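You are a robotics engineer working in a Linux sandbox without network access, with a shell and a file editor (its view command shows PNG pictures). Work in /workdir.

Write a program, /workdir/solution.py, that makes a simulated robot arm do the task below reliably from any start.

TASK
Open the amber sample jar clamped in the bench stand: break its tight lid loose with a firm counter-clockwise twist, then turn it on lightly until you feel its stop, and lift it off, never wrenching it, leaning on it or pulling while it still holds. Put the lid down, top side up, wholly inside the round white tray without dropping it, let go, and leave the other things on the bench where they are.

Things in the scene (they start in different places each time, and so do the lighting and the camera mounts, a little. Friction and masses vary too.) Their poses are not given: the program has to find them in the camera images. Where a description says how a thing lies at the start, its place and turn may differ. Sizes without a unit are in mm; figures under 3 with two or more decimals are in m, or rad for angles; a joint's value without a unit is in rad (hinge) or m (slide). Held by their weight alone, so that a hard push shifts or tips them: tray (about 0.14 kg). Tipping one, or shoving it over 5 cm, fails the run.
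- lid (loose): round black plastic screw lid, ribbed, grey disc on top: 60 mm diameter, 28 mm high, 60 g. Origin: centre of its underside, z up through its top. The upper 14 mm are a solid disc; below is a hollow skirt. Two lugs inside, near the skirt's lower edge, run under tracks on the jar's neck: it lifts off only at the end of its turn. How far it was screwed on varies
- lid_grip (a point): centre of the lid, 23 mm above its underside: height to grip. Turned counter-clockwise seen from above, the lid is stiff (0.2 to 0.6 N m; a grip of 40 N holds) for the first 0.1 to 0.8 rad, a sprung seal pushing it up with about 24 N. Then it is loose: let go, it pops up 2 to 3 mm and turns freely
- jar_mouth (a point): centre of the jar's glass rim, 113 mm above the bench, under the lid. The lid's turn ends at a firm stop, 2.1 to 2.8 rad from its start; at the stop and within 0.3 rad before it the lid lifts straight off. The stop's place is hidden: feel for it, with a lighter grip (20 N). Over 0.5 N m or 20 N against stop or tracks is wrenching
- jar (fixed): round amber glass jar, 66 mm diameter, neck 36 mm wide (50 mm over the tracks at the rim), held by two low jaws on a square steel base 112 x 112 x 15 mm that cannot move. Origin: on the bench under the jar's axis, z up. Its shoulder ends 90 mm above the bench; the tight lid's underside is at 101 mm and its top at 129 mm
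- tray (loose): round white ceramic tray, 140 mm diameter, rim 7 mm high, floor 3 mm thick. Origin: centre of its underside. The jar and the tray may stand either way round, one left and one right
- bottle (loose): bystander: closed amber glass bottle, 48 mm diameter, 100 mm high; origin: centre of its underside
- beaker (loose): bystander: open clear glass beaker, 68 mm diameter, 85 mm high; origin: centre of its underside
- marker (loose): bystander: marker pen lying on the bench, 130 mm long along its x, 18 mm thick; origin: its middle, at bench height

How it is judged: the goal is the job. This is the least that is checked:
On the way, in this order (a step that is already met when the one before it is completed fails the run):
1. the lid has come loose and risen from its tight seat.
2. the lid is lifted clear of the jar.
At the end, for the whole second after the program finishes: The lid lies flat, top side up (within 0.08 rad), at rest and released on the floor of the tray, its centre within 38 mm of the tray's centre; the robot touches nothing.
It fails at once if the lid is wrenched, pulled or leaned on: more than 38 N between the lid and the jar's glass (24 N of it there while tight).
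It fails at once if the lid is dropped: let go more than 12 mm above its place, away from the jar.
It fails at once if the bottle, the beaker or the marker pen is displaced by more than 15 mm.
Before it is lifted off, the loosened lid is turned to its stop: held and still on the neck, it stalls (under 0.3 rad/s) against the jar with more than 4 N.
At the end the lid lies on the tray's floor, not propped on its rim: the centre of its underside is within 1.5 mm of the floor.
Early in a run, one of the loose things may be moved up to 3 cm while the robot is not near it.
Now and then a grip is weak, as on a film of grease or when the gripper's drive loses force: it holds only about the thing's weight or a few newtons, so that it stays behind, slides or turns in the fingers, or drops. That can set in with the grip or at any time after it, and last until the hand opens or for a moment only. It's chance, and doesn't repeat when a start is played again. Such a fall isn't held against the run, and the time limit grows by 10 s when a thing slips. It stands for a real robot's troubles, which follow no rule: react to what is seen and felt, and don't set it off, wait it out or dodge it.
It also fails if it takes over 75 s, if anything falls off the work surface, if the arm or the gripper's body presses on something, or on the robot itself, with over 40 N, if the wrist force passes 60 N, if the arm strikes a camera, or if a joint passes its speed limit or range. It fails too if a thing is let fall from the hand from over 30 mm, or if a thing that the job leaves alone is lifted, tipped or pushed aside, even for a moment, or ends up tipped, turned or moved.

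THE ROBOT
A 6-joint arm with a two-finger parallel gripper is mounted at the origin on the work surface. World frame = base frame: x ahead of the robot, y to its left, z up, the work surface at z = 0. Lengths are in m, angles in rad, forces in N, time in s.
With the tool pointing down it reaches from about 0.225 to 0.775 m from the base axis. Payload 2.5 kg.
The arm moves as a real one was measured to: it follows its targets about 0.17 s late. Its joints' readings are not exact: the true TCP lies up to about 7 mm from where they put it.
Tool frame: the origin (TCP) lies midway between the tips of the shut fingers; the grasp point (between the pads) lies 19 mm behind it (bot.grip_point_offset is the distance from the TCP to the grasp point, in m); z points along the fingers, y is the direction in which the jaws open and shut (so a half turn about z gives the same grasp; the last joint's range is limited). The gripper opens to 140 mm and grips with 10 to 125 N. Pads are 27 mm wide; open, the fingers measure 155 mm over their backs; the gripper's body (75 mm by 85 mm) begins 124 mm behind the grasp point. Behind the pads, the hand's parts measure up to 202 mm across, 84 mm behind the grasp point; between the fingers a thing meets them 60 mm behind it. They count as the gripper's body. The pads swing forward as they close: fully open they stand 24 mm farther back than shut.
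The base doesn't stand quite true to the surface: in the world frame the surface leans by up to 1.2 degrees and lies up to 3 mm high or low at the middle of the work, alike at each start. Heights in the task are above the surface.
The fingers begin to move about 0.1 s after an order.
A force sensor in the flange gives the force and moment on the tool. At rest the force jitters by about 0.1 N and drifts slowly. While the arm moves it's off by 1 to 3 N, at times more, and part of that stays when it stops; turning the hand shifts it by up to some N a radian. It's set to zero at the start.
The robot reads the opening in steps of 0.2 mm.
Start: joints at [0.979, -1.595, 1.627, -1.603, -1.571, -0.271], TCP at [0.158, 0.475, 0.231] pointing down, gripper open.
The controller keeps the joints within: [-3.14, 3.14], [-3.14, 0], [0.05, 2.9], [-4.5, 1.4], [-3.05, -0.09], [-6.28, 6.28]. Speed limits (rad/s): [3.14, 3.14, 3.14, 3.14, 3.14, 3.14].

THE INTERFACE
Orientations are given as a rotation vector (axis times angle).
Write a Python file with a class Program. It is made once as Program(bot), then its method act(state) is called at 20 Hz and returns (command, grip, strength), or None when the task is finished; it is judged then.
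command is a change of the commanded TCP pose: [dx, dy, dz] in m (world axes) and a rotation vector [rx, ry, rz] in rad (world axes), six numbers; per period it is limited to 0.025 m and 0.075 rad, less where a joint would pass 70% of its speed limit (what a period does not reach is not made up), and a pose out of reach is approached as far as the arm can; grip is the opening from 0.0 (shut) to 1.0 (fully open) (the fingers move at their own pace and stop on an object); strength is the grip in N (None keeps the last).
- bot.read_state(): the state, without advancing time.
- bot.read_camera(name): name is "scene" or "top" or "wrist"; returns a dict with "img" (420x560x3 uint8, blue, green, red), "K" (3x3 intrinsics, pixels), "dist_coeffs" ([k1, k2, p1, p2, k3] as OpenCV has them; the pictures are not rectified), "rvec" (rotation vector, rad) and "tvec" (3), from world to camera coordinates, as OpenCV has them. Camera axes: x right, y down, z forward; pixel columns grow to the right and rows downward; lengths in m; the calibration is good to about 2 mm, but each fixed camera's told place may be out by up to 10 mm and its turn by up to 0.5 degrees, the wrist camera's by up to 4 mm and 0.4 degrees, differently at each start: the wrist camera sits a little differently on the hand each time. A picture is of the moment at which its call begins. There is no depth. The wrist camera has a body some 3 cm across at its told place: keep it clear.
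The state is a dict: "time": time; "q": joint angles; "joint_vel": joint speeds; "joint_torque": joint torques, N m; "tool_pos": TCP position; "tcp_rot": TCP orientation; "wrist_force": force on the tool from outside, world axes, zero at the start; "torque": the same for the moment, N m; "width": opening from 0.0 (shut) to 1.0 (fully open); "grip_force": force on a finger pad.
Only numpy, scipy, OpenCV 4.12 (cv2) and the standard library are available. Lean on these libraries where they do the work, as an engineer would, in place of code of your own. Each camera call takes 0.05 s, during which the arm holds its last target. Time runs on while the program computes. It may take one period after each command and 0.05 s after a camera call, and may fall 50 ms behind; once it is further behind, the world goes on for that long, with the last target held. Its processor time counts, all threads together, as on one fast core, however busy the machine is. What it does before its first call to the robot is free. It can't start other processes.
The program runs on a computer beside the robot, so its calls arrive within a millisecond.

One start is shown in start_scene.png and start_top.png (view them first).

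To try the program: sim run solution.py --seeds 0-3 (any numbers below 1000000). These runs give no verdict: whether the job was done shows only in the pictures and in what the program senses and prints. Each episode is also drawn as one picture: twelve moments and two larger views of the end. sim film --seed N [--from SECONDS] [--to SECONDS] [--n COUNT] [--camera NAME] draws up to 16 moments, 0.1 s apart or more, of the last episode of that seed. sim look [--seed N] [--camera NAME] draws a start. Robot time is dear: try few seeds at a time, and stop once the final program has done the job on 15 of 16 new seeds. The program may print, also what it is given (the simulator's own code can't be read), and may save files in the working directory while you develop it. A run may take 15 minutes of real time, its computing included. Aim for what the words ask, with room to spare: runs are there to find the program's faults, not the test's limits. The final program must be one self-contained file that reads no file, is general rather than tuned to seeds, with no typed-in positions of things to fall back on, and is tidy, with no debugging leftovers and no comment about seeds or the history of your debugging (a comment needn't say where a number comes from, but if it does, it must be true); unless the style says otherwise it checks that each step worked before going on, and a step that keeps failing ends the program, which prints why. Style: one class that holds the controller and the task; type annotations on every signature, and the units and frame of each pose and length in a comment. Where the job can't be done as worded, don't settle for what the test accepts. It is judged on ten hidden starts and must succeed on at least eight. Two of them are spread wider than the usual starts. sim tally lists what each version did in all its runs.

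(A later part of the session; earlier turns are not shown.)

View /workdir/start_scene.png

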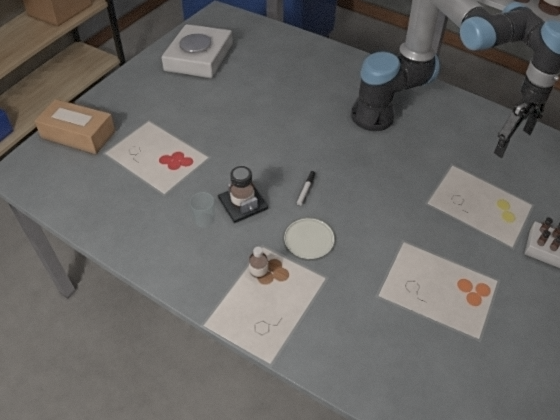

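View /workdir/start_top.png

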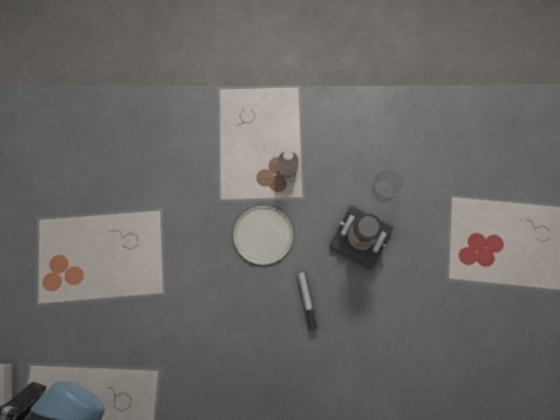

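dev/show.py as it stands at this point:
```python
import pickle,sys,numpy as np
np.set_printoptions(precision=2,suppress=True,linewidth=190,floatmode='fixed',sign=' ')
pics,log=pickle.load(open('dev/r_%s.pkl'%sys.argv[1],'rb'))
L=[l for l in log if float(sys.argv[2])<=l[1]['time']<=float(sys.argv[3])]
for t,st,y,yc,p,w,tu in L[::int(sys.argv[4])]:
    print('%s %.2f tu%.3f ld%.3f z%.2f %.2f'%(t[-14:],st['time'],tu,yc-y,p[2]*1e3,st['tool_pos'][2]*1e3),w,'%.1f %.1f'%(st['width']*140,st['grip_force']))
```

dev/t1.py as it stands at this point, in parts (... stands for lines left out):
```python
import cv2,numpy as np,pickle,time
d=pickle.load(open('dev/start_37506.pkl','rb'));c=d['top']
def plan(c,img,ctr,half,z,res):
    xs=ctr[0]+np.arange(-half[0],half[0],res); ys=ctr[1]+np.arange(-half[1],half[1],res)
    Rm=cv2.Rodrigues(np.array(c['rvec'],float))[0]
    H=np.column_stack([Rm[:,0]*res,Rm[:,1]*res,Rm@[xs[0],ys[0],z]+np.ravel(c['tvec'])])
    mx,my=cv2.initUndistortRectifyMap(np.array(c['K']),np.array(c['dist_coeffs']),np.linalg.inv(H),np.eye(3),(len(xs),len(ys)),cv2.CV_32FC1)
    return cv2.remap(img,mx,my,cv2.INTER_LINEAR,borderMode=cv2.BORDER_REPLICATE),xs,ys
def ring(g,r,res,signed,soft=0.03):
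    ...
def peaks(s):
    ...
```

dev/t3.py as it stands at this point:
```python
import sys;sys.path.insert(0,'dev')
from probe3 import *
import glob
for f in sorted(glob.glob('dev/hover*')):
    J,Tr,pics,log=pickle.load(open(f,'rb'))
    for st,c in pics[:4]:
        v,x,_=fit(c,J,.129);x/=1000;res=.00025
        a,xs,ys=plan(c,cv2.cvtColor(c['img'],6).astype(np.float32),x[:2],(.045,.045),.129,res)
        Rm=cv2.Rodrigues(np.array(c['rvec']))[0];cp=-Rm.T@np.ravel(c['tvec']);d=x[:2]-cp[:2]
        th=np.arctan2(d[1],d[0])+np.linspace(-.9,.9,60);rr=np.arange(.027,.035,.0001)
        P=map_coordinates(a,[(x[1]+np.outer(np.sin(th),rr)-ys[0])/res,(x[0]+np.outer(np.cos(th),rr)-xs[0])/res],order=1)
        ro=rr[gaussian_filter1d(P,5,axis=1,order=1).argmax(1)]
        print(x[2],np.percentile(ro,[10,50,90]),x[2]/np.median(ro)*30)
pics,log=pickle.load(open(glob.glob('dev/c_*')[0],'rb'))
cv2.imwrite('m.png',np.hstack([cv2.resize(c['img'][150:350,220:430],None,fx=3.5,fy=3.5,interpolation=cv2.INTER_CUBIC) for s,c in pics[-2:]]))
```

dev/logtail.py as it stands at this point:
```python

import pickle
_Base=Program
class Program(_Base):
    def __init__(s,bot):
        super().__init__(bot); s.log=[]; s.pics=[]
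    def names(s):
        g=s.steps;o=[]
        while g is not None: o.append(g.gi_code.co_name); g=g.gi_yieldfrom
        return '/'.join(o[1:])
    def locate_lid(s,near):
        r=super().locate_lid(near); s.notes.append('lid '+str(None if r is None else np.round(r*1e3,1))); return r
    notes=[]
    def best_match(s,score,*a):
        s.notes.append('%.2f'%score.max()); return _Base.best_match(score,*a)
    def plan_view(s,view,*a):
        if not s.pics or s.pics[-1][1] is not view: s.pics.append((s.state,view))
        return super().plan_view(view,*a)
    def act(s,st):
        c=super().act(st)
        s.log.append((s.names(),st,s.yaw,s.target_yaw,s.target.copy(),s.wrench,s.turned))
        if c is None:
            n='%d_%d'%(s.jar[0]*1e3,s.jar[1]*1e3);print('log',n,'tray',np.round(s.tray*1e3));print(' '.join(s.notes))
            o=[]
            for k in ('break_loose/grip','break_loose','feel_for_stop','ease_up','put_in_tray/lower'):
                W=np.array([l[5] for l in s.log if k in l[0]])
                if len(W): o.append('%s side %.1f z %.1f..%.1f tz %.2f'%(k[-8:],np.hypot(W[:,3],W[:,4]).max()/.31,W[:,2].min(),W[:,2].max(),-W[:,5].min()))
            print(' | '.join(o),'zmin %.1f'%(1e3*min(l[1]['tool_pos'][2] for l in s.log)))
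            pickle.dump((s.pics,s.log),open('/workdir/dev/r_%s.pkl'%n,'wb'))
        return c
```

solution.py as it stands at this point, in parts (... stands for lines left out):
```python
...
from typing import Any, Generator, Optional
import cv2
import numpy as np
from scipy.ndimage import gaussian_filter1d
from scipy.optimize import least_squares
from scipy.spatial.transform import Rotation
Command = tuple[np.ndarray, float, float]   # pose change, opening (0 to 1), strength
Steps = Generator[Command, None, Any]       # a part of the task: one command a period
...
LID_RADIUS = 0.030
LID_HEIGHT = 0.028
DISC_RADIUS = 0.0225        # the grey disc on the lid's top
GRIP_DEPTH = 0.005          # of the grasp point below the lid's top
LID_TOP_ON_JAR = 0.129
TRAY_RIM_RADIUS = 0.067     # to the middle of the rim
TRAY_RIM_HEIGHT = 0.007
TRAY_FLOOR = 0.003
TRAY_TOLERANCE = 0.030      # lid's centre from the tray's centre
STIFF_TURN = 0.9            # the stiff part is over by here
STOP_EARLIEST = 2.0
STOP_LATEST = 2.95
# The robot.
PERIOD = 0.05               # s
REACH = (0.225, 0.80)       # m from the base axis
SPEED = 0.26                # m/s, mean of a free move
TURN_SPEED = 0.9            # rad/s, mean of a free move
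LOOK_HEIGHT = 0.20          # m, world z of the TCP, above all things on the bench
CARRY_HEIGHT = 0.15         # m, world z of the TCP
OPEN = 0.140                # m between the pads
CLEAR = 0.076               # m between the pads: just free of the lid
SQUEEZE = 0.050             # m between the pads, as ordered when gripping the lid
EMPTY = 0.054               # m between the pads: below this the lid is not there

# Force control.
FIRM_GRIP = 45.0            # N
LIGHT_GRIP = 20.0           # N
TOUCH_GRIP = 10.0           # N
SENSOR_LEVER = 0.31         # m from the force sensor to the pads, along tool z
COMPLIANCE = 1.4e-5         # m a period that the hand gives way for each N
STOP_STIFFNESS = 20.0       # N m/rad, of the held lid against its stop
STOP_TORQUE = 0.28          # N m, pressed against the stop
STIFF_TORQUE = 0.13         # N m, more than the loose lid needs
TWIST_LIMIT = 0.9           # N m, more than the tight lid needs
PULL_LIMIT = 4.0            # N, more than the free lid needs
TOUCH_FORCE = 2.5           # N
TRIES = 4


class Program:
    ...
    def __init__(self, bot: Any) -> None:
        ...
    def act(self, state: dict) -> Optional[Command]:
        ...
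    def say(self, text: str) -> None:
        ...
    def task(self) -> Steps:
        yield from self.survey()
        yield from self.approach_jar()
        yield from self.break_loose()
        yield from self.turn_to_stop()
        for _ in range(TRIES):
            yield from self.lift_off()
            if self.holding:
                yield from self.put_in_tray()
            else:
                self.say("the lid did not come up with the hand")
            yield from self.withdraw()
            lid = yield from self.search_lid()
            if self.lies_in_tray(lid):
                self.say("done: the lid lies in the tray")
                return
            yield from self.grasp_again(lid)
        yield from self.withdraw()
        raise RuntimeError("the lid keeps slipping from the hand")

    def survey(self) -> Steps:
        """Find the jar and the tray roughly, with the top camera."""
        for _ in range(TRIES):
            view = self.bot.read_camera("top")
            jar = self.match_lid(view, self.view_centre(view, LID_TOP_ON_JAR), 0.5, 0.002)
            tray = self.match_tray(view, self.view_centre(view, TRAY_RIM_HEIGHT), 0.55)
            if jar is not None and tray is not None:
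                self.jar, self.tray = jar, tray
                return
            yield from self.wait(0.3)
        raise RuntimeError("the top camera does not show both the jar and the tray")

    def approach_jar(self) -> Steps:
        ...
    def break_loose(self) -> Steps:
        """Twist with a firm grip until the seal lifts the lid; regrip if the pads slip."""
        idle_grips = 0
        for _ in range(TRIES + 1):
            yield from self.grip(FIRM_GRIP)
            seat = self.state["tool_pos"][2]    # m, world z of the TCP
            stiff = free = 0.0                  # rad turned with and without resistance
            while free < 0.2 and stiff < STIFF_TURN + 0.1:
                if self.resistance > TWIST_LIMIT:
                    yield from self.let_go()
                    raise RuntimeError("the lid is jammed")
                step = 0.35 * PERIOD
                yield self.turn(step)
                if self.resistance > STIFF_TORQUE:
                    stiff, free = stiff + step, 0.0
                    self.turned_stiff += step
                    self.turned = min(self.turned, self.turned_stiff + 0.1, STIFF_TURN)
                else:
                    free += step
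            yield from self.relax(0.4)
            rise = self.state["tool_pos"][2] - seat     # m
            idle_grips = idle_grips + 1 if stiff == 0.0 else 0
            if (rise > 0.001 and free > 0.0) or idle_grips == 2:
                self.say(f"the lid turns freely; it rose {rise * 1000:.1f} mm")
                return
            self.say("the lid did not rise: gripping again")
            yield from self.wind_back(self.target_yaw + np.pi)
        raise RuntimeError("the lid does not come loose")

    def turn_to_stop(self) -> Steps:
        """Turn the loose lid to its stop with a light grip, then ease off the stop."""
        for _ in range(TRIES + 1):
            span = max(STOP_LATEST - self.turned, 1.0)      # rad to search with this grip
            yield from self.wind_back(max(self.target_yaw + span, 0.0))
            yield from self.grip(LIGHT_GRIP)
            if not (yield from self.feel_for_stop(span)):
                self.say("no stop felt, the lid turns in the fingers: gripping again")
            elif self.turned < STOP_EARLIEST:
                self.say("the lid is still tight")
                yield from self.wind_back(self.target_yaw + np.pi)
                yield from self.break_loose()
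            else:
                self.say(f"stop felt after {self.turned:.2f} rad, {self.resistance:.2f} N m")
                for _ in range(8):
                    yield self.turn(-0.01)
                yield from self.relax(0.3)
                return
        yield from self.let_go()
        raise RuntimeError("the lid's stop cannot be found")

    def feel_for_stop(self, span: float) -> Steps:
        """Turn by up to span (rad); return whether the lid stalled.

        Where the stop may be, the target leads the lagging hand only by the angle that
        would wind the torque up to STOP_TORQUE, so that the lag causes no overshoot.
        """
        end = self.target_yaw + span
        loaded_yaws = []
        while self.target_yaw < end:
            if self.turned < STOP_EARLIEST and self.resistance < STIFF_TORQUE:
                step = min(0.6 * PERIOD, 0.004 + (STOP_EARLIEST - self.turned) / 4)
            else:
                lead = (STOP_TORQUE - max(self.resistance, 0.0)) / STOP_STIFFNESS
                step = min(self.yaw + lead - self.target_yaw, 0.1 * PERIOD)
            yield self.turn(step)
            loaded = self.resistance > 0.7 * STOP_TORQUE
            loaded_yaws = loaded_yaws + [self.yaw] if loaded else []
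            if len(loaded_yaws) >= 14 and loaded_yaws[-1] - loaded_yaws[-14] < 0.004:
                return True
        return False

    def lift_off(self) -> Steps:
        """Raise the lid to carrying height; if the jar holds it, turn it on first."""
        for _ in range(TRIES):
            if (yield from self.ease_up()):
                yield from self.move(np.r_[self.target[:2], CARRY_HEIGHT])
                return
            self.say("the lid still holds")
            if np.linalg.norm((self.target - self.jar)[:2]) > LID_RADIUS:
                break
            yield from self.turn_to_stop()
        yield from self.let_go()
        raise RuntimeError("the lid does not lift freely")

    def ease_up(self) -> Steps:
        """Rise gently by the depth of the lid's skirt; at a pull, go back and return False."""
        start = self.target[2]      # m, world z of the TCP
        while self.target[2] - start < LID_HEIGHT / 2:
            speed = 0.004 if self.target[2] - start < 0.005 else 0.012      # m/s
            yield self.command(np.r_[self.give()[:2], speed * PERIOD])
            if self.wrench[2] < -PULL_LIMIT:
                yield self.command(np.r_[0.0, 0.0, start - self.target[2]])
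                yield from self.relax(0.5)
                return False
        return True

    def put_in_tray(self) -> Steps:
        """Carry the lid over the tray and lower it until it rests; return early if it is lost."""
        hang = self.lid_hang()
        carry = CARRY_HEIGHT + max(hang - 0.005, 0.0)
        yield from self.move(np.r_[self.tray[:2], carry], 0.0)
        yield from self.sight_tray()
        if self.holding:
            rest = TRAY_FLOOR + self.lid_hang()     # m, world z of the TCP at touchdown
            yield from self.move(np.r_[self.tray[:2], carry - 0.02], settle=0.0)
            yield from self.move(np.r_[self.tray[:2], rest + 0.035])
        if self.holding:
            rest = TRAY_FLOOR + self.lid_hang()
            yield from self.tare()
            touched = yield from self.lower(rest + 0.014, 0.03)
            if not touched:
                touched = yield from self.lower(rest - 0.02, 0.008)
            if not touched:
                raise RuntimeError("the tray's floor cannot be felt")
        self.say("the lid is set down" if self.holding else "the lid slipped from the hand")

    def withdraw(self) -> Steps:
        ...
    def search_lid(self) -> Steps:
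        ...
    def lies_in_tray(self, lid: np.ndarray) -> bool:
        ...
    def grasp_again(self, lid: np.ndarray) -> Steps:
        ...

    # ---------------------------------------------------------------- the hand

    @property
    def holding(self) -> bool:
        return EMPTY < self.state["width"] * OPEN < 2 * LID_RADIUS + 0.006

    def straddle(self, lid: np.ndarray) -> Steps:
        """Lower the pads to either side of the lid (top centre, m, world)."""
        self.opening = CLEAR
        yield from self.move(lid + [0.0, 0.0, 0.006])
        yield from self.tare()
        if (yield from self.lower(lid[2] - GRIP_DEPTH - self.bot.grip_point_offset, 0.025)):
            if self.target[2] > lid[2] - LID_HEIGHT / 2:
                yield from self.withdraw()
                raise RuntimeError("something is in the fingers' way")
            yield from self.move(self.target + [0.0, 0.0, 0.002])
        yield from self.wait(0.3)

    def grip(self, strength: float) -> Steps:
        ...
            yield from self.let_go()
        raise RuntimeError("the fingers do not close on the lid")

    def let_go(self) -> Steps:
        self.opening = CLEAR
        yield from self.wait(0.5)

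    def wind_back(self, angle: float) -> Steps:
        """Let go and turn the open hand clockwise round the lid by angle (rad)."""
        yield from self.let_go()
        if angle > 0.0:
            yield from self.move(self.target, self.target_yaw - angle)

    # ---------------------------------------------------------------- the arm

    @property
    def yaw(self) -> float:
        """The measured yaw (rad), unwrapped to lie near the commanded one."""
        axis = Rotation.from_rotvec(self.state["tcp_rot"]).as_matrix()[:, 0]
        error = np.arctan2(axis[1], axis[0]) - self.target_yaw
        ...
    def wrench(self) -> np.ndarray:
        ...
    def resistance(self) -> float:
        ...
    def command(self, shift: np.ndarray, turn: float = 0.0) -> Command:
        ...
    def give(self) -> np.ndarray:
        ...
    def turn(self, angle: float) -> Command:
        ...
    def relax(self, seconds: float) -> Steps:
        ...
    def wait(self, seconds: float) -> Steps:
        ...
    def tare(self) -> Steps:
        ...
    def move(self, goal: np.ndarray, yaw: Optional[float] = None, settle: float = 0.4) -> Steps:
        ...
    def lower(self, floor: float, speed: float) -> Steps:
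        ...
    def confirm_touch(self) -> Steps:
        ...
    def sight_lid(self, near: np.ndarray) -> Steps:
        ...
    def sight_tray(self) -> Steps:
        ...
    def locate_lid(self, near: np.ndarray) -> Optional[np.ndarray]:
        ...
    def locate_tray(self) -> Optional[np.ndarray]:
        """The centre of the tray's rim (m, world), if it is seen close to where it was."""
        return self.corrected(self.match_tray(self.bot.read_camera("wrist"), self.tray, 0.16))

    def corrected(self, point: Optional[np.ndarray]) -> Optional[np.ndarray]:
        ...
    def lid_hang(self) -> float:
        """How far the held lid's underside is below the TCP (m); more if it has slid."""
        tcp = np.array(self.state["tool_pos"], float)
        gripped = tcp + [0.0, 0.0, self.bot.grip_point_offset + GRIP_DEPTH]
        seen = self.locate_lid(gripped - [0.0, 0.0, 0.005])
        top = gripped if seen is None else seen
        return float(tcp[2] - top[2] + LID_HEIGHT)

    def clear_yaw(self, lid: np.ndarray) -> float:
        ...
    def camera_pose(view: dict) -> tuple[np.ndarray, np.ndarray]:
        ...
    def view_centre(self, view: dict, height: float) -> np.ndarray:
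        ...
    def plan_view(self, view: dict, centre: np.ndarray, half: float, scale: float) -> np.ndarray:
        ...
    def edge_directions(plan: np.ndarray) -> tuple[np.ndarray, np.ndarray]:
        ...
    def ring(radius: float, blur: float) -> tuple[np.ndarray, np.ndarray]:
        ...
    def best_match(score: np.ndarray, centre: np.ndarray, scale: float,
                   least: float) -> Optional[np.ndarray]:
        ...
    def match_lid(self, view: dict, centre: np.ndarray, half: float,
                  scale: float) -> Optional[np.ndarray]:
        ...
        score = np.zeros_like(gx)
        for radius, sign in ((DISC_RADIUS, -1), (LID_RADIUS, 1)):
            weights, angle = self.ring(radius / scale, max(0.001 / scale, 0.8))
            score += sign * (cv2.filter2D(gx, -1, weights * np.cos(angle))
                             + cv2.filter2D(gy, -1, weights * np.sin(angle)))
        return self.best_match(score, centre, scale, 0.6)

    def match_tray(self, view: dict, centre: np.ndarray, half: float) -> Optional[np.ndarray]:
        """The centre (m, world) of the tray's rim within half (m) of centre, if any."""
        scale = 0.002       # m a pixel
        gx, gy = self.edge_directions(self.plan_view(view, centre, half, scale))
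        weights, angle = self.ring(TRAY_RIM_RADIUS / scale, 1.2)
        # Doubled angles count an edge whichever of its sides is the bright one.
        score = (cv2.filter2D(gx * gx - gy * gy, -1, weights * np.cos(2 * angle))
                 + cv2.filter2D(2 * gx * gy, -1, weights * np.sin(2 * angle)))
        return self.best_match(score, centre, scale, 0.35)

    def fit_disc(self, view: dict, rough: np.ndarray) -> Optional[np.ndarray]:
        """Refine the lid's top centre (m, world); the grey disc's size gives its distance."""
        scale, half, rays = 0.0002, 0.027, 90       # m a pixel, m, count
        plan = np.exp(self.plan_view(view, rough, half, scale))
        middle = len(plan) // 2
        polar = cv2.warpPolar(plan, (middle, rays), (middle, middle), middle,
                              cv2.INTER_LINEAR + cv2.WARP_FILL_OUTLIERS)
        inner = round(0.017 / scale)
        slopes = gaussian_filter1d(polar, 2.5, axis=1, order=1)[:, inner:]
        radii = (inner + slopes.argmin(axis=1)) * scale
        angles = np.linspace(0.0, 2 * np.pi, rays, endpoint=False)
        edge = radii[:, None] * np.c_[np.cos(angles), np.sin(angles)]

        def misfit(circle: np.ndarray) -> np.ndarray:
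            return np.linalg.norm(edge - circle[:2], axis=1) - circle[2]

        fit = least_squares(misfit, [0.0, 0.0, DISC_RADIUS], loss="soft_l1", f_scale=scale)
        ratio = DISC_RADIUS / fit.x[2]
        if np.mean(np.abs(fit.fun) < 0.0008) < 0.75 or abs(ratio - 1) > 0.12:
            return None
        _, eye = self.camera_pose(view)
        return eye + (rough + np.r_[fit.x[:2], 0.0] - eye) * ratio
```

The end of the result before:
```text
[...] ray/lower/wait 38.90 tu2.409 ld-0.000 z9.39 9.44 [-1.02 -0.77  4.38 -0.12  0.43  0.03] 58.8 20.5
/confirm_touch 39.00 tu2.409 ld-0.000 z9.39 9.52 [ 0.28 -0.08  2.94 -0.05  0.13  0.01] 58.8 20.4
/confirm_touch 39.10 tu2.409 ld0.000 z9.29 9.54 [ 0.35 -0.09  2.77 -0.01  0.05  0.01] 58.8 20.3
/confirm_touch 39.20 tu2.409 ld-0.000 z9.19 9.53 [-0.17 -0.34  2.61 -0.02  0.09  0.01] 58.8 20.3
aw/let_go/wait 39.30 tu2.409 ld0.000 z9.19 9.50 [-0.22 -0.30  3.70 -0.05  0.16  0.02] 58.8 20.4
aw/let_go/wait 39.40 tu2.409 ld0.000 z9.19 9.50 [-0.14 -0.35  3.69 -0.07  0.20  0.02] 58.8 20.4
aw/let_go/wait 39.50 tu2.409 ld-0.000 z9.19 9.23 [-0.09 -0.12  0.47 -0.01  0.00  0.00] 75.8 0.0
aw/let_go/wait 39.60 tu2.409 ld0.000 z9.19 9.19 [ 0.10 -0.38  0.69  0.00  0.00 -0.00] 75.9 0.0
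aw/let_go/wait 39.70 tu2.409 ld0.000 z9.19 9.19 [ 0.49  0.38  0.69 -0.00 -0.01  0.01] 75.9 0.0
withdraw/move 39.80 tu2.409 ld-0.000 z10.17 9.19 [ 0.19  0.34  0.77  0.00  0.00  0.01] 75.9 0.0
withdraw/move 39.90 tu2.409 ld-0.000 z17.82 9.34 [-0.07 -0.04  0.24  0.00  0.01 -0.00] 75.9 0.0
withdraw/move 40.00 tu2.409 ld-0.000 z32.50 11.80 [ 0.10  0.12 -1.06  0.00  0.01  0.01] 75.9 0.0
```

```bash
cd /workdir; cat > dev/ed1.py <<'E'
s=open('solution.py').read()
def rep(a,b):
    global s
    assert s.count(a)==1,a
    s=s.replace(a,b)
def between(a,b,new):
    global s
    i=s.index(a);j=s.index(b,i);s=s[:i]+new+s[j:]
between('    def match_tray','    def fit_disc','''    def match_tray(self, view: dict, centre: np.ndarray, half: float) -> Optional[np.ndarray]:
        """The centre (m, world) of a white, tray-sized round within half (m) of centre, if any."""
        scale = 0.002       # m a pixel
        plan = self.plan_view(view, centre, half, scale)
        gx, gy = self.edge_directions(plan)
        weights, angle = self.ring(TRAY_RIM_RADIUS / scale, 1.2)
        # Doubled angles count an edge whichever of its sides is the bright one.
        roundness = (cv2.filter2D(gx * gx - gy * gy, -1, weights * np.cos(2 * angle))
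                     + cv2.filter2D(2 * gx * gy, -1, weights * np.sin(2 * angle)))
        bench = np.log(np.median(view["img"][::4, ::4, 1]) + BLACK_LEVEL)
        side = round(1.4 * TRAY_RIM_RADIUS / scale)
        whiteness = cv2.blur((plan > bench + 0.1).astype(np.float32), (side, side))
        return self.best_match(roundness * np.clip(4 * whiteness - 2, 0, 1), centre, scale, 0.3)

''')
rep('TRIES = 4\n','''
BLACK_LEVEL = 10            # grey levels added before taking a logarithm
TRIES = 4
''')
rep('STOP_TORQUE = 0.28  ','STOP_TORQUE = 0.26  ')
rep('STIFF_TORQUE = 0.13         # N m, more than the loose lid needs\n','''FREE_TORQUE = 0.05          # N m, below this the lid touches no stop
STIFF_TORQUE = 0.13         # N m, between what the loose and the tight lid need
SEAT_FORCE = 3.0            # N, keeps the loose lid on its seal and shows that the pads hold
''')
between('    def turn_to_stop','    def ease_up','''    def turn_to_stop(self) -> Steps:
        """Turn the loose lid to its stop with a light grip, then ease off the stop."""
        height = self.target[2]     # m, world z of the TCP
        for _ in range(TRIES + 1):
            span = max(STOP_LATEST - self.turned, 1.2)      # rad to search with this grip
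            yield from self.wind_back(min(self.target_yaw, -span), height)
            yield from self.grip(LIGHT_GRIP)
            stalled = yield from self.feel_for_stop(span)
            if self.turned < STOP_EARLIEST and self.resistance > STIFF_TORQUE:
                self.say("the lid is still tight")
                yield from self.wind_back(-np.pi, height)
                yield from self.break_loose()
                height = self.target[2]
            elif stalled:
                self.say(f"stop felt after {self.turned:.2f} rad, {self.resistance:.2f} N m")
                for _ in range(8):
                    yield self.turn(-0.01)
                yield from self.relax(0.3)
                return
            else:
                self.say("the lid slips in the fingers: gripping again")
        yield from self.let_go()
        raise RuntimeError("the lid's stop cannot be found")

    def feel_for_stop(self, span: float) -> Steps:
        """Turn by up to span (rad); return True if the lid stalls, False if it slips.

        Once the lid resists, the target leads the lagging hand only by the angle that
        winds the torque up to STOP_TORQUE, so that the lag causes little overshoot.
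        Pads too weak to turn the lid cannot bear SEAT_FORCE either, and sink along it.
        """
        end = self.target_yaw + span
        lowest = self.state["tool_pos"][2] - 0.0015     # m, world z of the TCP
        seat_force = 0.0        # N, smoothed
        dragging = 0.0          # s of turning against a resistance
        loaded_yaws = []
        while self.target_yaw < end and dragging < 5.0:
            if self.state["tool_pos"][2] < lowest or not self.squeezing:
                return False
            seat_force += 0.3 * (self.wrench[2] - seat_force)
            early = self.turned < STOP_EARLIEST
            if self.resistance > (STIFF_TORQUE if early else FREE_TORQUE):
                lead = (STOP_TORQUE - self.resistance) / STOP_STIFFNESS
                step = min(self.yaw + lead - self.target_yaw, FEEL_SPEED * PERIOD)
                dragging += PERIOD
            elif seat_force < SEAT_FORCE / 2:
                step = 0.0
            else:
                step = PERIOD * np.clip(5 * (STOP_EARLIEST - self.turned), FEEL_SPEED, 0.6)
            yield self.turn(step, SEAT_FORCE)
            loaded = self.resistance > 0.7 * STOP_TORQUE
            loaded_yaws = loaded_yaws + [self.yaw] if loaded else []
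            if len(loaded_yaws) >= 14 and loaded_yaws[-1] - loaded_yaws[-14] < 0.004:
                return True
        return False

    def lift_off(self) -> Steps:
        """Raise the lid to carrying height; turn on if the jar holds it, regrip if it slides."""
        for _ in range(TRIES):
            height, hang = self.target[2], self.lid_hang()      # m
            if not (yield from self.ease_up()):
                self.say("the lid still holds")
                if np.linalg.norm((self.target - self.jar)[:2]) > LID_RADIUS:
                    break
                yield from self.turn_to_stop()
                continue
            slide = self.lid_hang() - hang      # m
            if slide < 0.004:
                yield from self.move(np.r_[self.target[:2], CARRY_HEIGHT], settle=0.3)
                return
            self.say(f"the lid slid {slide * 1000:.0f} mm in the fingers: gripping again")
            yield from self.lower(height + slide, 0.01)
            yield from self.let_go()
            yield from self.lower(height, 0.025)
            yield from self.wait(0.3)
            yield from self.grip(LIGHT_GRIP)
        yield from self.let_go()
        raise RuntimeError("the lid does not lift freely")

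''')
rep('''            yield from self.wind_back(self.target_yaw + np.pi)
        raise''','''            yield from self.wind_back(-np.pi, self.target[2])
        raise''')
between('    def wind_back','    # ---------------------------------------------------------------- the arm','''    def wind_back(self, yaw: float, height: float) -> Steps:
        """Let go and bring the open hand to yaw (rad) and height (m, world z of the TCP)."""
        yield from self.let_go()
        if yaw != self.target_yaw or height != self.target[2]:
            yield from self.move(np.r_[self.target[:2], height], yaw)

''')
rep('''    def straddle''','''    @property
    def squeezing(self) -> bool:
        return self.holding and self.state["grip_force"] > self.strength / 2

    def straddle''')
rep('''            if self.holding:
                return
            yield from self.let_go()
        raise RuntimeError("the fingers do not close on the lid")''','''            if self.squeezing:
                return
            self.say("the grip did not take: gripping again")
            yield from self.let_go()
        raise RuntimeError("the fingers get no hold on the lid")''')
between('    def give','    def relax','''    def give(self, press: float = 0.0) -> np.ndarray:
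        """One period's shift (m, world) that yields to all force but a downward press (N).

        Side forces are taken from the moments, which are far less noisy.
        """
        wrench = self.wrench
        upward = wrench[2] - (press or np.clip(wrench[2], -1.5, 1.5))
        return COMPLIANCE * np.r_[-wrench[4] / SENSOR_LEVER, wrench[3] / SENSOR_LEVER, upward]

    def turn(self, angle: float, press: float = 0.0) -> Command:
        """Turn the held lid by angle (rad), yielding to all force but a downward press (N)."""
        self.turned += angle
        return self.command(self.give(press), angle)

''')
rep('STOP_STIFFNESS = 20','''TWIST_SPEED = 0.35          # rad/s, while the lid is stiff
FEEL_SPEED = 0.12           # rad/s, where the stop may be
STOP_STIFFNESS = 20''')
rep('step = 0.35 * PERIOD','step = TWIST_SPEED * PERIOD')
rep('''        tcp = np.array(self.state["tool_pos"], float)
        gripped''','''        tcp = np.array(self.bot.read_state()["tool_pos"], float)
        gripped''')
open('solution.py','w').write(s)
E
python3 dev/ed1.py
sed -i "s/        if c is None:/        if c is None or (st['time']>74 and not hasattr(s,'late')):\n            s.late=1/" dev/logtail.py
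cat > dev/t4.py <<'E'
import sys,pickle,glob,cv2,numpy as np
sys.path.insert(0,'.')
from solution import *
class P(Program):
    def __init__(s):pass
    def best_match(s,sc,*a):
        r=Program.best_match(sc,*a);sc=sc.copy();_,v,_,p=cv2.minMaxLoc(sc);cv2.circle(sc,p,20,0,-1);s.v=(round(v,2),round(float(sc.max()),2));return r
p=P();c=pickle.load(open('dev/start_37506.pkl','rb'))['top'];A=[]
for i in range(48):
    c['img']=cv2.imread(f'dev/top/{i}.png')
    j=p.match_lid(c,p.view_centre(c,.129),.5,.002);v=p.v;t=p.match_tray(c,p.view_centre(c,.007),.55);A.append(v+p.v)
A=np.array(A);print(A.min(0),A.max(0),(A[:,0]-A[:,1]).min(),(A[:,2]-A[:,3]).min())
for f in glob.glob('dev/hover*'):
    J,T,pics,_=pickle.load(open(f,'rb'))
    for s,c in pics[4:]: print(p.match_tray(c,np.r_[T,.007],.16),p.v)
for s,c in pickle.load(open('dev/r_513_-293.pkl','rb'))[0][5:]: print(p.match_tray(c,np.r_[.58,.288,.007],.16),p.v)
E
python3 dev/t4.py; cat solution.py dev/logtail.py > dev/logged.py; sim run dev/logged.py --seeds 0-3
```

```text
[1.13 0.52 0.63 0.19] [1.67 0.95 0.78 0.28] 0.33999999999999997 0.42000000000000004
[0.612 0.27  0.007] (0.67, 0.39)
[0.612 0.27  0.007] (0.65, 0.23)
[ 0.624 -0.12   0.007] (0.67, 0.17)
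[ 0.624 -0.118  0.007] (0.58, 0.08)
[0.614 0.27  0.007] (0.56, 0.23)
[0.614 0.27  0.007] (0.56, 0.23)
None (0.23, 0.17)
[0.49  0.378 0.007] (0.35, 0.24)
[0.49  0.378 0.007] (0.35, 0.24)
[0.49  0.378 0.007] (0.35, 0.24)
seed 0: ran (47.1 s)
  peaks (forces smoothed over 0.04 s; joint_speed as a share of its limit): {'wrist_N': 18.02, 'joint_speed': 0.59}
  printed:
     14.6 s  the lid turns freely; it rose 2.1 mm
     27.6 s  the lid slips in the fingers: gripping again
     32.1 s  stop felt after 2.67 rad, 0.26 N m
     43.5 s  the lid is set down
     45.6 s  done: the lid lies in the tray
    log 509_74 tray [ 561. -210.    7.]
    1.48 0.74 1.67 lid [507.1  72.7 132.4] 1.69 lid [507.   72.6 132.8] 1.45 lid [511.7  75.5 132.6] 1.21 lid [508.9  74.1 134.8] 1.17 lid [508.8  74.1 146.9] 1.21 lid [508.9  74.1 173.3] 0.27 0.47 1.65 lid [ 528.2 -185.   189.5] 1.63 lid [ 561.5 -209.6   65.9] 0.68 1.90 1.92 lid [ 562.3 -209.3   32.4] 0.05
    ose/grip side 2.1 z -0.2..4.7 tz 0.01 | ak_loose side 4.7 z -0.2..17.3 tz 0.55 | for_stop side 2.6 z 1.4..4.0 tz 0.26 | ease_up side 0.5 z -1.1..1.8 tz 0.02 | ay/lower side 4.1 z -0.5..10.2 tz 0.01 zmin 7.9
seed 1: ran (40.35 s)
  peaks (forces smoothed over 0.04 s; joint_speed as a share of its limit): {'wrist_N': 17.12, 'joint_speed': 0.44}
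  printed:
     15.0 s  the lid turns freely; it rose 2.1 mm
     25.4 s  stop felt after 2.49 rad, 0.26 N m
     36.7 s  the lid is set down
     38.9 s  done: the lid lies in the tray
    log 513_-293 tray [617. 268.   7.]
    1.67 0.77 1.58 lid [ 511.3 -292.5  126.7] 1.62 lid [ 511.1 -291.8  128.4] 1.66 lid [ 516.2 -295.9  127.3] 1.48 lid [ 513.4 -293.8  130.9] 1.50 lid [ 513.2 -293.6  142.5] 1.52 lid [ 513.3 -293.7  174.1] 0.56 1.53 lid [580.3 286.2 174. ] 1.54 lid [616.9 268.2  66. ] 0.29 1.86 1.86 lid [617.9 267.8  29. ] 0.16
    ose/grip side 2.4 z -0.5..3.3 tz 0.00 | ak_loose side 4.6 z -0.5..17.0 tz 0.47 | for_stop side 2.6 z 1.6..3.7 tz 0.26 | ease_up side 0.6 z -1.2..1.6 tz 0.01 | ay/lower side 2.7 z -0.5..8.2 tz 0.01 zmin 9.1
seed 2: ran (43.85 s)
  peaks (forces smoothed over 0.04 s; joint_speed as a share of its limit): {'wrist_N': 17.88, 'joint_speed': 0.57}
  printed:
     13.3 s  the lid turns freely; it rose 2.1 mm
     24.6 s  the lid slips in the fingers: gripping again
     29.2 s  stop felt after 2.41 rad, 0.25 N m
     40.1 s  the lid is set down
     42.4 s  done: the lid lies in the tray
    log 434_258 tray [ 632. -114.    7.]
    1.30 0.78 1.70 lid [430.5 256.3 131.3] 1.69 lid [430.5 256.6 132.4] 1.44 lid [437.8 260.  132.1] 1.29 lid [434.  258.3 134.2] 1.29 lid [433.9 258.2 146.3] 1.29 lid [434.  258.3 173.2] 0.35 1.57 lid [ 619.4 -124.9  174.6] 1.58 lid [ 633.  -113.3   66. ] 0.56 1.90 1.93 lid [ 633.9 -114.8   26.4] 0.26
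    ose/grip side 1.8 z -0.4..4.7 tz 0.02 | ak_loose side 4.4 z -0.4..17.3 tz 0.50 | for_stop side 2.7 z 1.2..3.8 tz 0.26 | ease_up side 0.5 z -1.6..1.5 tz 0.01 | ay/lower side 5.3 z -0.5..11.7 tz 0.01 zmin 4.7
seed 3: ran (36.95 s)
  peaks (forces smoothed over 0.04 s; joint_speed as a share of its limit): {'wrist_N': 17.41, 'joint_speed': 0.44}
  printed:
     14.6 s  the lid turns freely; it rose 2.1 mm
     23.1 s  stop felt after 2.21 rad, 0.25 N m
     33.3 s  the lid is set down
     35.5 s  done: the lid lies in the tray
    log 462_-298 tray [611.  81.   7.]
    1.33 0.68 1.60 lid [ 462.2 -299.   132.1] 1.63 lid [ 462.2 -299.   132.4] 1.43 lid [ 462.1 -298.2  130.9] 1.55 lid [ 461.5 -298.7  134. ] 1.60 lid [ 461.3 -298.5  145.7] 1.61 lid [ 461.3 -298.5  173. ] 0.39 1.58 lid [587.8  80.8 173.5] 1.56 lid [611.8  81.3  66.2] 0.27 1.89 1.92 lid [612.9  81.3  34.2] 0.13
    ose/grip side 1.2 z -0.3..3.6 tz 0.06 | ak_loose side 4.1 z -0.3..17.1 tz 0.54 | for_stop side 2.3 z 1.8..3.9 tz 0.25 | ease_up side 0.8 z -1.0..2.1 tz 0.01 | ay/lower side 4.2 z -0.2..11.8 tz 0.01 zmin 11.0
seed 0 drawn, picture: /workdir/pics/film_12_0.png
seed 1 drawn, picture: /workdir/pics/film_12_1.png
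seed 2 drawn, picture: /workdir/pics/film_12_2.png
seed 3 drawn, picture: /workdir/pics/film_12_3.png
4 run
```

```bash
cd /workdir; python3 dev/show.py 509_74 19 28 8;python3 dev/show.py 434_258 18 25 8
cat > dev/t5.py <<'E'
import sys,pickle,glob,cv2,numpy as np
sys.path.insert(0,'.')
from solution import *
p=Program.__new__(Program);rows=[]
for f in sorted(glob.glob('dev/r_*')):
    pics,log=pickle.load(open(f,'rb'));T=np.r_[log[-1][4][:2],.007];r=[]
    near=[c for s,c in pics if np.linalg.norm(s['tool_pos'][:2]-T[:2])<.08]
    for c in (near[0],near[-1]):
        pl=p.plan_view(c,T,.1,.002);r.append(np.exp(pl)-10);r.append(np.hypot(*p.edge_directions(pl))**2*255)
    rows.append(np.hstack(r))
cv2.imwrite('m.png',cv2.resize(np.vstack(rows).clip(0,255).astype('u1'),None,fx=3,fy=3))
E
python3 dev/t5.py
```

View /workdir/m.png

```text
/feel_for_stop 19.00 tu2.057 ld0.025 z111.05 111.35 [ 0.46 -0.91  3.09 -0.15 -0.19 -0.03] 58.8 20.3
/feel_for_stop 19.40 tu2.105 ld0.025 z111.05 111.35 [ 0.31 -0.68  2.68 -0.13 -0.21 -0.03] 58.8 20.3
/feel_for_stop 19.80 tu2.153 ld0.025 z111.06 111.36 [ 0.72  0.29  3.21 -0.12 -0.24 -0.03] 58.8 20.3
/feel_for_stop 20.20 tu2.201 ld0.025 z111.07 111.35 [ 0.94 -0.34  3.22 -0.11 -0.25 -0.02] 58.8 20.3
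/feel_for_stop 20.60 tu2.249 ld0.025 z111.06 111.37 [ 1.21 -0.24  3.05 -0.11 -0.26 -0.02] 58.8 20.3
/feel_for_stop 21.00 tu2.297 ld0.025 z111.07 111.37 [ 0.56 -0.02  3.06 -0.04 -0.32 -0.03] 58.8 20.3
/feel_for_stop 21.40 tu2.345 ld0.025 z111.06 111.36 [ 1.34  1.12  3.00  0.17 -0.42 -0.05] 58.8 20.3
/feel_for_stop 21.80 tu2.364 ld0.010 z111.06 111.36 [ 0.64  1.40  3.33  0.38 -0.16 -0.06] 58.8 20.4
/feel_for_stop 22.20 tu2.381 ld0.009 z111.12 111.37 [ 0.24  1.27  3.18  0.35 -0.09 -0.08] 58.8 20.4
/feel_for_stop 22.60 tu2.399 ld0.009 z111.12 111.38 [-0.00  1.35  3.11  0.32 -0.06 -0.08] 58.8 20.4
/feel_for_stop 23.00 tu2.416 ld0.009 z111.14 111.38 [-0.15  0.92  3.39  0.31  0.03 -0.07] 58.8 20.4
/feel_for_stop 23.40 tu2.435 ld0.010 z111.16 111.39 [-0.13  0.92  3.18  0.26  0.01 -0.06] 58.8 20.3
/feel_for_stop 23.80 tu2.457 ld0.010 z111.17 111.39 [-0.19  0.65  3.10  0.20  0.05 -0.06] 58.8 20.3
/feel_for_stop 24.20 tu2.479 ld0.010 z111.16 111.38 [ 0.02  0.46  3.12  0.16  0.06 -0.05] 58.8 20.3
/feel_for_stop 24.60 tu2.513 ld0.021 z111.16 111.39 [-0.17  0.64  3.31  0.11  0.06 -0.04] 58.8 20.3
/feel_for_stop 25.00 tu2.547 ld0.017 z111.16 111.39 [-0.45  0.26  2.91  0.04  0.04 -0.04] 58.8 20.3
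/feel_for_stop 25.40 tu2.576 ld0.009 z111.17 111.38 [-0.49 -0.43  3.42 -0.10  0.19 -0.08] 58.8 20.4
/feel_for_stop 25.80 tu2.592 ld0.009 z111.25 111.42 [-1.66 -0.70  3.70 -0.25  0.43 -0.09] 58.8 20.4
/feel_for_stop 26.20 tu2.606 ld0.008 z111.32 111.43 [-2.08 -1.16  3.17 -0.36  0.59 -0.10] 58.8 20.4
/feel_for_stop 26.60 tu2.621 ld0.008 z111.33 111.44 [-2.36 -1.20  3.10 -0.38  0.69 -0.10] 58.8 20.3
/feel_for_stop 27.00 tu2.635 ld0.007 z111.34 111.47 [-2.34 -0.68  3.22 -0.36  0.67 -0.12] 58.8 20.3
/feel_for_stop 27.40 tu2.639 ld0.001 z111.29 111.45 [-0.60 -0.50  2.39 -0.18  0.31 -0.23] 58.8 20.3
ck/let_go/wait 27.80 tu2.639 ld0.000 z111.26 111.32 [ 0.05  0.40  0.43  0.01  0.00  0.00] 68.7 0.0
/feel_for_stop 18.00 tu2.016 ld0.013 z110.52 110.84 [ 0.92 -0.00  3.00  0.05 -0.33 -0.04] 58.8 20.3
/feel_for_stop 18.40 tu2.044 ld0.014 z110.53 110.84 [ 0.92  0.63  2.88  0.13 -0.34 -0.04] 58.8 20.3
/feel_for_stop 18.80 tu2.066 ld0.010 z110.51 110.85 [ 0.88  0.69  3.04  0.21 -0.31 -0.05] 58.8 20.3
/feel_for_stop 19.20 tu2.084 ld0.010 z110.51 110.84 [ 0.18  0.86  3.31  0.25 -0.21 -0.07] 58.8 20.4
/feel_for_stop 19.60 tu2.101 ld0.009 z110.53 110.86 [-0.10  1.01  3.21  0.29 -0.10 -0.08] 58.8 20.4
/feel_for_stop 20.00 tu2.119 ld0.009 z110.54 110.86 [ 0.05  0.85  2.90  0.28 -0.03 -0.08] 58.8 20.4
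/feel_for_stop 20.40 tu2.135 ld0.009 z110.55 110.86 [-0.17  0.89  3.22  0.29 -0.01 -0.08] 58.8 20.4
/feel_for_stop 20.80 tu2.151 ld0.008 z110.56 110.86 [-0.23  0.43  3.32  0.27 -0.01 -0.09] 58.8 20.4
/feel_for_stop 21.20 tu2.170 ld0.010 z110.58 110.87 [-0.66  0.64  2.96  0.25  0.04 -0.06] 58.8 20.4
/feel_for_stop 21.60 tu2.188 ld0.010 z110.59 110.87 [-0.69  0.52  3.43  0.22  0.08 -0.07] 58.8 20.4
/feel_for_stop 22.00 tu2.212 ld0.012 z110.61 110.88 [-0.16  0.12  3.13  0.20  0.06 -0.05] 58.8 20.3
/feel_for_stop 22.40 tu2.240 ld0.013 z110.62 110.88 [-0.44  0.01  3.00  0.14  0.08 -0.04] 58.8 20.3
/feel_for_stop 22.80 tu2.281 ld0.024 z110.62 110.90 [-0.64 -0.34  3.19  0.07  0.08 -0.04] 58.8 20.3
/feel_for_stop 23.20 tu2.314 ld0.023 z110.64 110.90 [-0.20  0.11  3.22  0.01  0.02 -0.04] 58.8 20.3
/feel_for_stop 23.60 tu2.332 ld0.009 z110.67 110.89 [-1.31 -0.72  3.48 -0.18  0.23 -0.09] 58.8 20.4
/feel_for_stop 24.00 tu2.346 ld0.007 z110.74 110.93 [-1.40 -0.99  3.41 -0.31  0.42 -0.11] 58.8 20.4
/feel_for_stop 24.40 tu2.360 ld0.007 z110.79 110.94 [-1.66 -1.49  3.21 -0.38  0.55 -0.12] 58.8 20.4
ck/let_go/wait 24.80 tu2.367 ld0.001 z110.80 110.87 [ 0.04  0.14 -0.06  0.03 -0.01  0.00] 68.7 0.0
```

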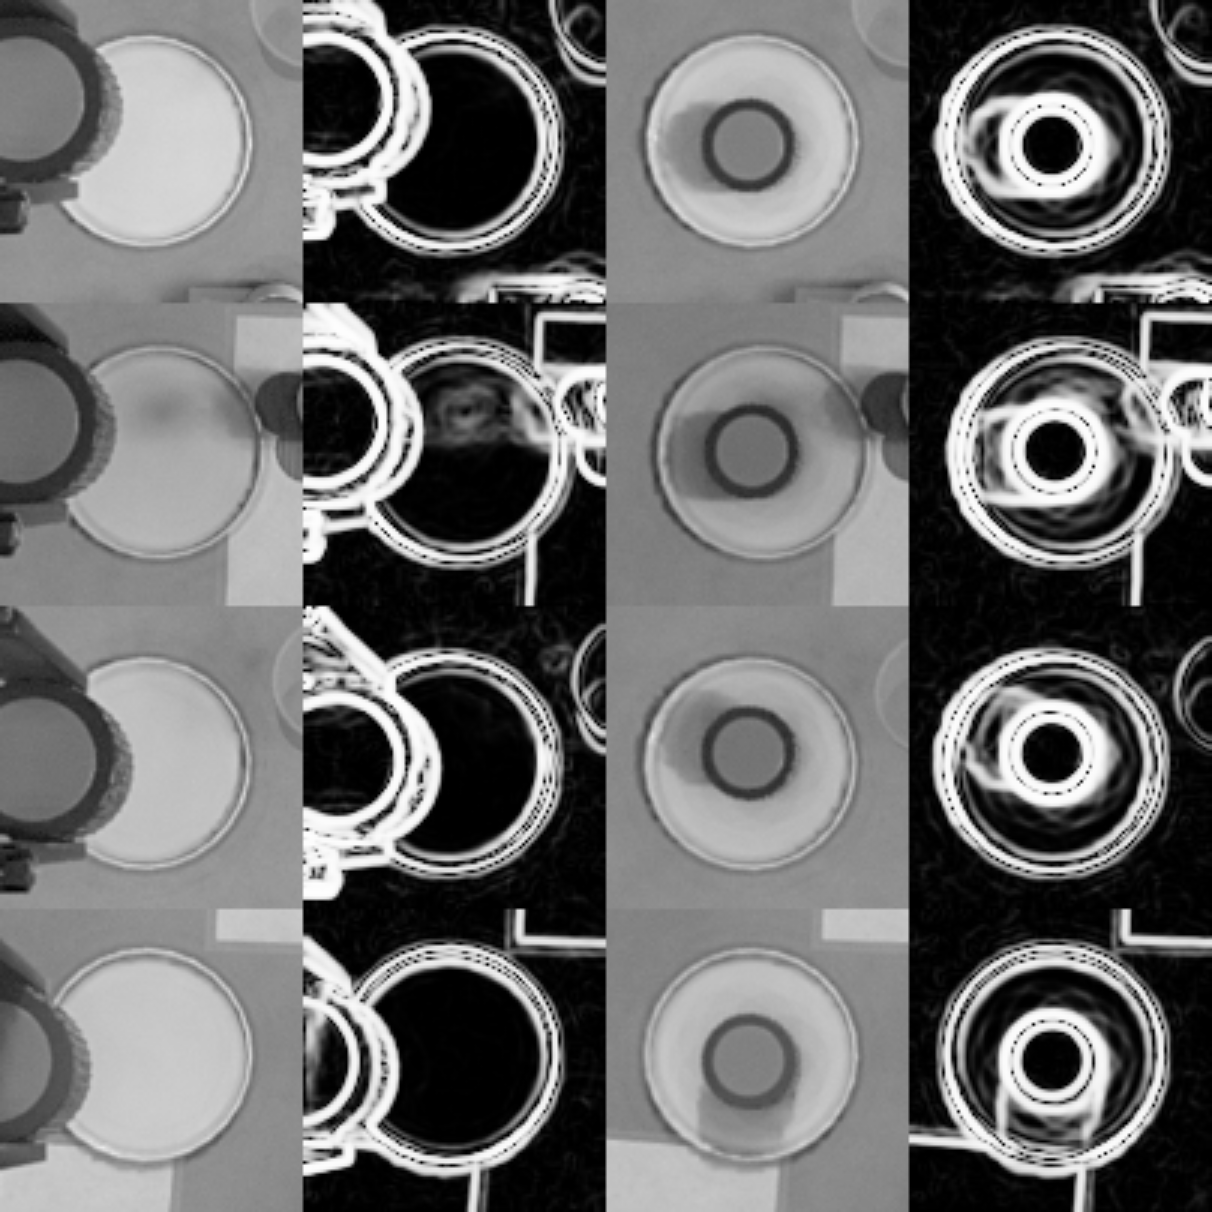

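```bash
cd /workdir; head -8 dev/ed1.py > dev/edh.py; cp dev/edh.py dev/ed2.py; cat >> dev/ed2.py <<'E'
between('    def match_tray','    def fit_disc','''    def match_tray(self, view: dict, centre: np.ndarray, half: float) -> Optional[np.ndarray]:
        """The centre (m, world) of the tray's rim within half (m) of centre, if any."""
        scale, margin = 0.002, 40       # m a pixel, pixels
        gx, gy = self.edge_directions(self.plan_view(view, centre, half + margin * scale, scale))
        weights, angle = self.ring(TRAY_RIM_RADIUS / scale, 1.2)
        # Doubled angles count an edge whichever of its sides is the bright one.
        score = (cv2.filter2D(gx * gx - gy * gy, -1, weights * np.cos(2 * angle))
                 + cv2.filter2D(2 * gx * gy, -1, weights * np.sin(2 * angle)))
        return self.best_match(score[margin:-margin, margin:-margin], centre, scale, 0.45)

''')
rep('BLACK_LEVEL = 10            # grey levels added before taking a logarithm\nTRIES = 4','TRIES = 4                   # of a step, before the program gives up')
rep('self.view_centre(view, TRAY_RIM_HEIGHT), 0.55)','self.view_centre(view, TRAY_RIM_HEIGHT), 0.52)')
rep('self.tray, 0.16))','self.tray, 0.08))')
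rep('''        yield from self.move(np.r_[self.tray[:2], carry], 0.0)
''','''        yield from self.move(np.r_[self.tray[0] - TRAY_SETBACK, self.tray[1], carry], 0.0)
''')
rep('np.r_[self.tray[:2], carry - 0.02]','np.r_[self.tray[:2], carry - 0.01]')
rep('OPEN = 0.140 ','TRAY_SETBACK = 0.06         # m along world x, so that the held lid does not hide the tray\nOPEN = 0.140 ')
rep('FREE_TORQUE = 0.05          # N m, below this the lid touches no stop','FREE_TORQUE = 0.08          # N m, above this the lid may be meeting its stop')
rep('''            early = self.turned < STOP_EARLIEST
            if self.resistance > (STIFF_TORQUE if early else FREE_TORQUE):
''','''            early = self.turned < STOP_EARLIEST
            resisting = self.resistance > (STIFF_TORQUE if early else FREE_TORQUE)
            dragging = dragging + PERIOD if resisting else max(dragging - 3 * PERIOD, 0.0)
            if resisting:
''')
rep('                dragging += PERIOD\n','')
open('solution.py','w').write(s)
E
python3 dev/ed2.py; sed -i 's/,\.16)/,.08)/; s/,\.55)/,.52)/' dev/t4.py; python3 dev/t4.py
cat > dev/faulttail.py <<'E'

_Logged=Program
class Program(_Logged):
    t0=None;weak=False;used=False
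    def act(s,st):
        if s.weak and FAKE: st=dict(st,grip_force=s.strength)
        c=super().act(st)
        if c is None: return c
        if s.t0 is None and s.names().endswith(PHASE): s.t0=st['time']
        if s.t0 is not None and not s.used and st['time']>s.t0+DELAY: s.weak=s.used=True;s.t1=st['time'];print('INJECT',PHASE,st['time'])
        if s.opening>.06 or (s.weak and not FAKE and st['time']>s.t1+.5): s.weak=False
        return (c[0],.0615/.14,c[2]) if s.weak else c
E
cat > dev/fault.sh <<'E'
(cat solution.py dev/logtail.py dev/faulttail.py; echo "PHASE='$1';DELAY=$2;FAKE=$3") > dev/fault.py; sim run dev/fault.py --seeds $4
E
sh dev/fault.sh break_loose 0.4 1 4-4; sh dev/fault.sh feel_for_stop 1.0 1 5-5;  sh dev/fault.sh ease_up 0.1 1 6-6; sh dev/fault.sh put_in_tray/move 1.4 0 7-8
```

```text
[1.13 0.52 0.63 0.3 ] [1.67 0.95 0.78 0.46] 0.33999999999999997 0.23000000000000004
[0.612 0.27  0.007] (0.67, 0.21)
[0.612 0.27  0.007] (0.65, 0.17)
[ 0.624 -0.12   0.007] (0.67, 0.11)
[ 0.624 -0.118  0.007] (0.58, 0.17)
None (0.25, 0.12)
None (0.35, 0.11)
[0.614 0.27  0.007] (0.56, 0.36)
[0.614 0.27  0.007] (0.56, 0.37)
[0.618 0.264 0.007] (0.46, 0.35)
[0.612 0.27  0.007] (0.62, 0.18)
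[0.612 0.27  0.007] (0.62, 0.18)
[0.612 0.27  0.007] (0.62, 0.18)
seed 4: ran (49.0 s)
  peaks (forces smoothed over 0.04 s; joint_speed as a share of its limit): {'wrist_N': 16.77, 'joint_speed': 0.49}
  printed:
     11.2 s  the grip did not take: gripping again
    INJECT break_loose 13.4
     14.5 s  the lid did not rise: gripping again
     19.4 s  the lid turns freely; it rose 2.0 mm
     24.8 s  the lid slips in the fingers: gripping again
     33.8 s  stop felt after 2.68 rad, 0.25 N m
     45.3 s  the lid is set down
     47.5 s  done: the lid lies in the tray
    log 593_297 tray [ 489. -112.    7.]
    1.44 0.71 1.57 lid [594.4 296.7 128. ] 1.75 lid [594.3 296.8 129.7] 1.50 lid [593.2 298.1 129.7] 1.60 lid [593.8 297.2 132.3] 1.62 lid [593.7 297.1 144.1] 1.62 lid [593.7 297.1 173.5] 0.68 1.49 lid [401.4 -99.4 174.4] 1.48 lid [ 490.7 -110.9   65.9] 0.41 1.85 1.90 lid [ 491.1 -111.5   26.7] 0.64
    ose/grip side 0.9 z -0.5..3.5 tz 0.28 | ak_loose side 4.2 z -0.5..16.4 tz 0.57 | for_stop side 2.6 z -0.1..4.3 tz 0.26 | ease_up side 0.9 z -1.0..1.8 tz 0.01 | ay/lower side 7.0 z -0.4..14.9 tz 0.03 zmin 4.5
seed 4 drawn, picture: /workdir/pics/film_13_4.png
1 run
seed 5: ran (43.25 s)
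  peaks (forces smoothed over 0.04 s; joint_speed as a share of its limit): {'wrist_N': 16.92, 'joint_speed': 0.44}
  printed:
     14.7 s  the lid turns freely; it rose 2.1 mm
    INJECT feel_for_stop 17.5
     19.1 s  the lid slips in the fingers: gripping again
     28.6 s  stop felt after 2.41 rad, 0.26 N m
     39.6 s  the lid is set down
     41.8 s  done: the lid lies in the tray
    log 539_-325 tray [505. 172.   7.]
    1.61 0.77 1.55 lid [ 542.1 -328.   127.5] 1.65 lid [ 541.8 -327.4  127.7] 1.52 lid [ 536.2 -324.2  126.7] 1.58 lid [ 539.  -325.8  130.3] 1.58 lid [ 538.8 -325.6  141.8] 1.60 lid [ 538.8 -325.7  173.9] 0.58 1.60 lid [466.8 157.1 174.2] 1.64 lid [505.9 172.7  65.7] 0.07 1.91 1.92 lid [507.5 172.   32.4] 0.66
    ose/grip side 1.2 z -0.5..3.5 tz 0.01 | ak_loose side 4.0 z -0.5..17.0 tz 0.57 | for_stop side 2.4 z -1.2..3.5 tz 0.25 | ease_up side 0.6 z -1.1..2.0 tz 0.02 | ay/lower side 5.4 z -0.5..13.4 tz 0.01 zmin 9.1
seed 5 drawn, picture: /workdir/pics/film_14_5.png
1 run
seed 6: ran (42.95 s)
  peaks (forces smoothed over 0.04 s; joint_speed as a share of its limit): {'wrist_N': 17.91, 'joint_speed': 0.53}
  printed:
     11.1 s  the grip did not take: gripping again
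     15.2 s  the lid turns freely; it rose 2.1 mm
     23.8 s  stop felt after 2.31 rad, 0.25 N m
    INJECT ease_up 24.65
     26.6 s  the lid slid 12 mm in the fingers: gripping again
     39.3 s  the lid is set down
     41.5 s  done: the lid lies in the tray
    log 484_151 tray [ 573. -171.    7.]
    1.20 0.71 1.45 lid [483.6 149.4 132.4] 1.71 lid [483.3 149.5 133.8] 1.39 lid [485.8 153.4 133.2] 1.21 lid [484.7 151.3 136.5] 1.42 lid [484.5 151.1 136.1] 1.24 lid [484.6 151.1 136.4] 1.24 lid [484.4 151.1 148.4] 1.26 lid [484.5 151.1 173.9] 0.71 1.70 lid [ 483.6 -169.   174.8] 1.71 lid [ 574.6 -171.2   65.7] 0.64 1.91 1.93 lid [ 575.1 -171.6   30.1] 0.68
    ose/grip side 1.8 z -0.5..5.0 tz 0.01 | ak_loose side 4.4 z -0.5..17.8 tz 0.54 | for_stop side 2.3 z 1.5..4.4 tz 0.25 | ease_up side 0.9 z -1.4..1.7 tz 0.02 | ay/lower side 5.9 z -0.5..13.6 tz 0.02 zmin 8.1
seed 6 drawn, picture: /workdir/pics/film_15_6.png
1 run
seed 7: ran (54.35 s, 0.05 s of it while the program computed)
  peaks (forces smoothed over 0.04 s; joint_speed as a share of its limit): {'wrist_N': 17.69, 'joint_speed': 0.44}
  printed:
     14.9 s  the lid turns freely; it rose 2.1 mm
     17.1 s  the lid slips in the fingers: gripping again
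     27.2 s  stop felt after 2.47 rad, 0.24 N m
    INJECT put_in_tray/move 32.2
     33.1 s  the lid slipped from the hand
     36.0 s  the lid is not in its place: taking it again
     50.7 s  the lid is set down
     52.9 s  done: the lid lies in the tray
    log 508_-207 tray [441. 276.   7.]
    1.46 0.69 1.64 lid [ 507.7 -207.8  131.3] 1.73 lid [ 507.8 -207.4  131.7] 1.52 lid [ 508.9 -208.   129.9] 1.57 lid [ 508.1 -207.7  133.6] 1.55 lid [ 507.7 -207.5  144.9] 1.55 lid [ 507.8 -207.6  173.6] 0.64 0.05 1.82 1.86 lid [366.1 235.6  30.6] 0.65 1.43 lid [364.5 234.2  31.8] 1.45 lid [364.4 234.1  43.7] 1.45 lid [364.4 234.2 174.2] 0.63 1.41 lid [379.3 277.8 174.3] 1.43 lid [440.  277.6  66.2] 0.10 1.89 1.91 lid [446.2 277.8  35.9] 0.67
    ose/grip side 1.6 z -0.3..4.2 tz 0.01 | ak_loose side 3.9 z -0.3..16.6 tz 0.57 | for_stop side 2.8 z 1.5..3.8 tz 0.27 | ease_up side 0.5 z -1.7..2.2 tz 0.01 | ay/lower side 1.1 z -0.3..5.5 tz 0.01 zmin 6.8
seed 8: ran (54.5 s)
  peaks (forces smoothed over 0.04 s; joint_speed as a share of its limit): {'wrist_N': 17.83, 'joint_speed': 0.49}
  printed:
     13.3 s  the lid turns freely; it rose 2.1 mm
     23.6 s  stop felt after 2.50 rad, 0.24 N m
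    INJECT put_in_tray/move 28.55
     31.2 s  the lid slipped from the hand
     35.0 s  the lid is not in its place: taking it again
     50.8 s  the lid is set down
     53.0 s  done: the lid lies in the tray
    log 423_207 tray [ 533. -215.    7.]
    1.27 0.77 1.58 lid [421.6 207.4 132.4] 1.64 lid [421.3 207.7 133.3] 1.36 lid [425.1 207.2 132.9] 1.40 lid [423.5 207.8 136. ] 1.40 lid [423.4 207.8 147.9] 1.41 lid [423.4 207.8 173.7] 0.71 0.45 lid None 0.39 1.23 1.89 lid [ 383.9 -393.9   27.1] 0.74 1.27 lid [ 383.9 -393.6   28.9] 1.33 lid [ 383.9 -393.4   41.1] 1.46 lid [ 383.9 -393.5  174.9] 0.68 1.62 lid [ 471.1 -215.9  175.4] 1.63 lid [ 533.1 -214.1   66.1] 0.37 1.89 1.94 lid [ 533.7 -215.7   29.6] 0.68
    ose/grip side 1.4 z -0.7..4.3 tz 0.01 | ak_loose side 4.4 z -0.7..18.0 tz 0.50 | for_stop side 2.5 z 1.4..4.1 tz 0.26 | ease_up side 1.0 z -1.6..1.6 tz 0.02 | ay/lower side 4.8 z -0.3..11.5 tz 0.01 zmin 3.3
seed 7 drawn, picture: /workdir/pics/film_17_7.png
seed 8 drawn, picture: /workdir/pics/film_17_8.png
2 run
```

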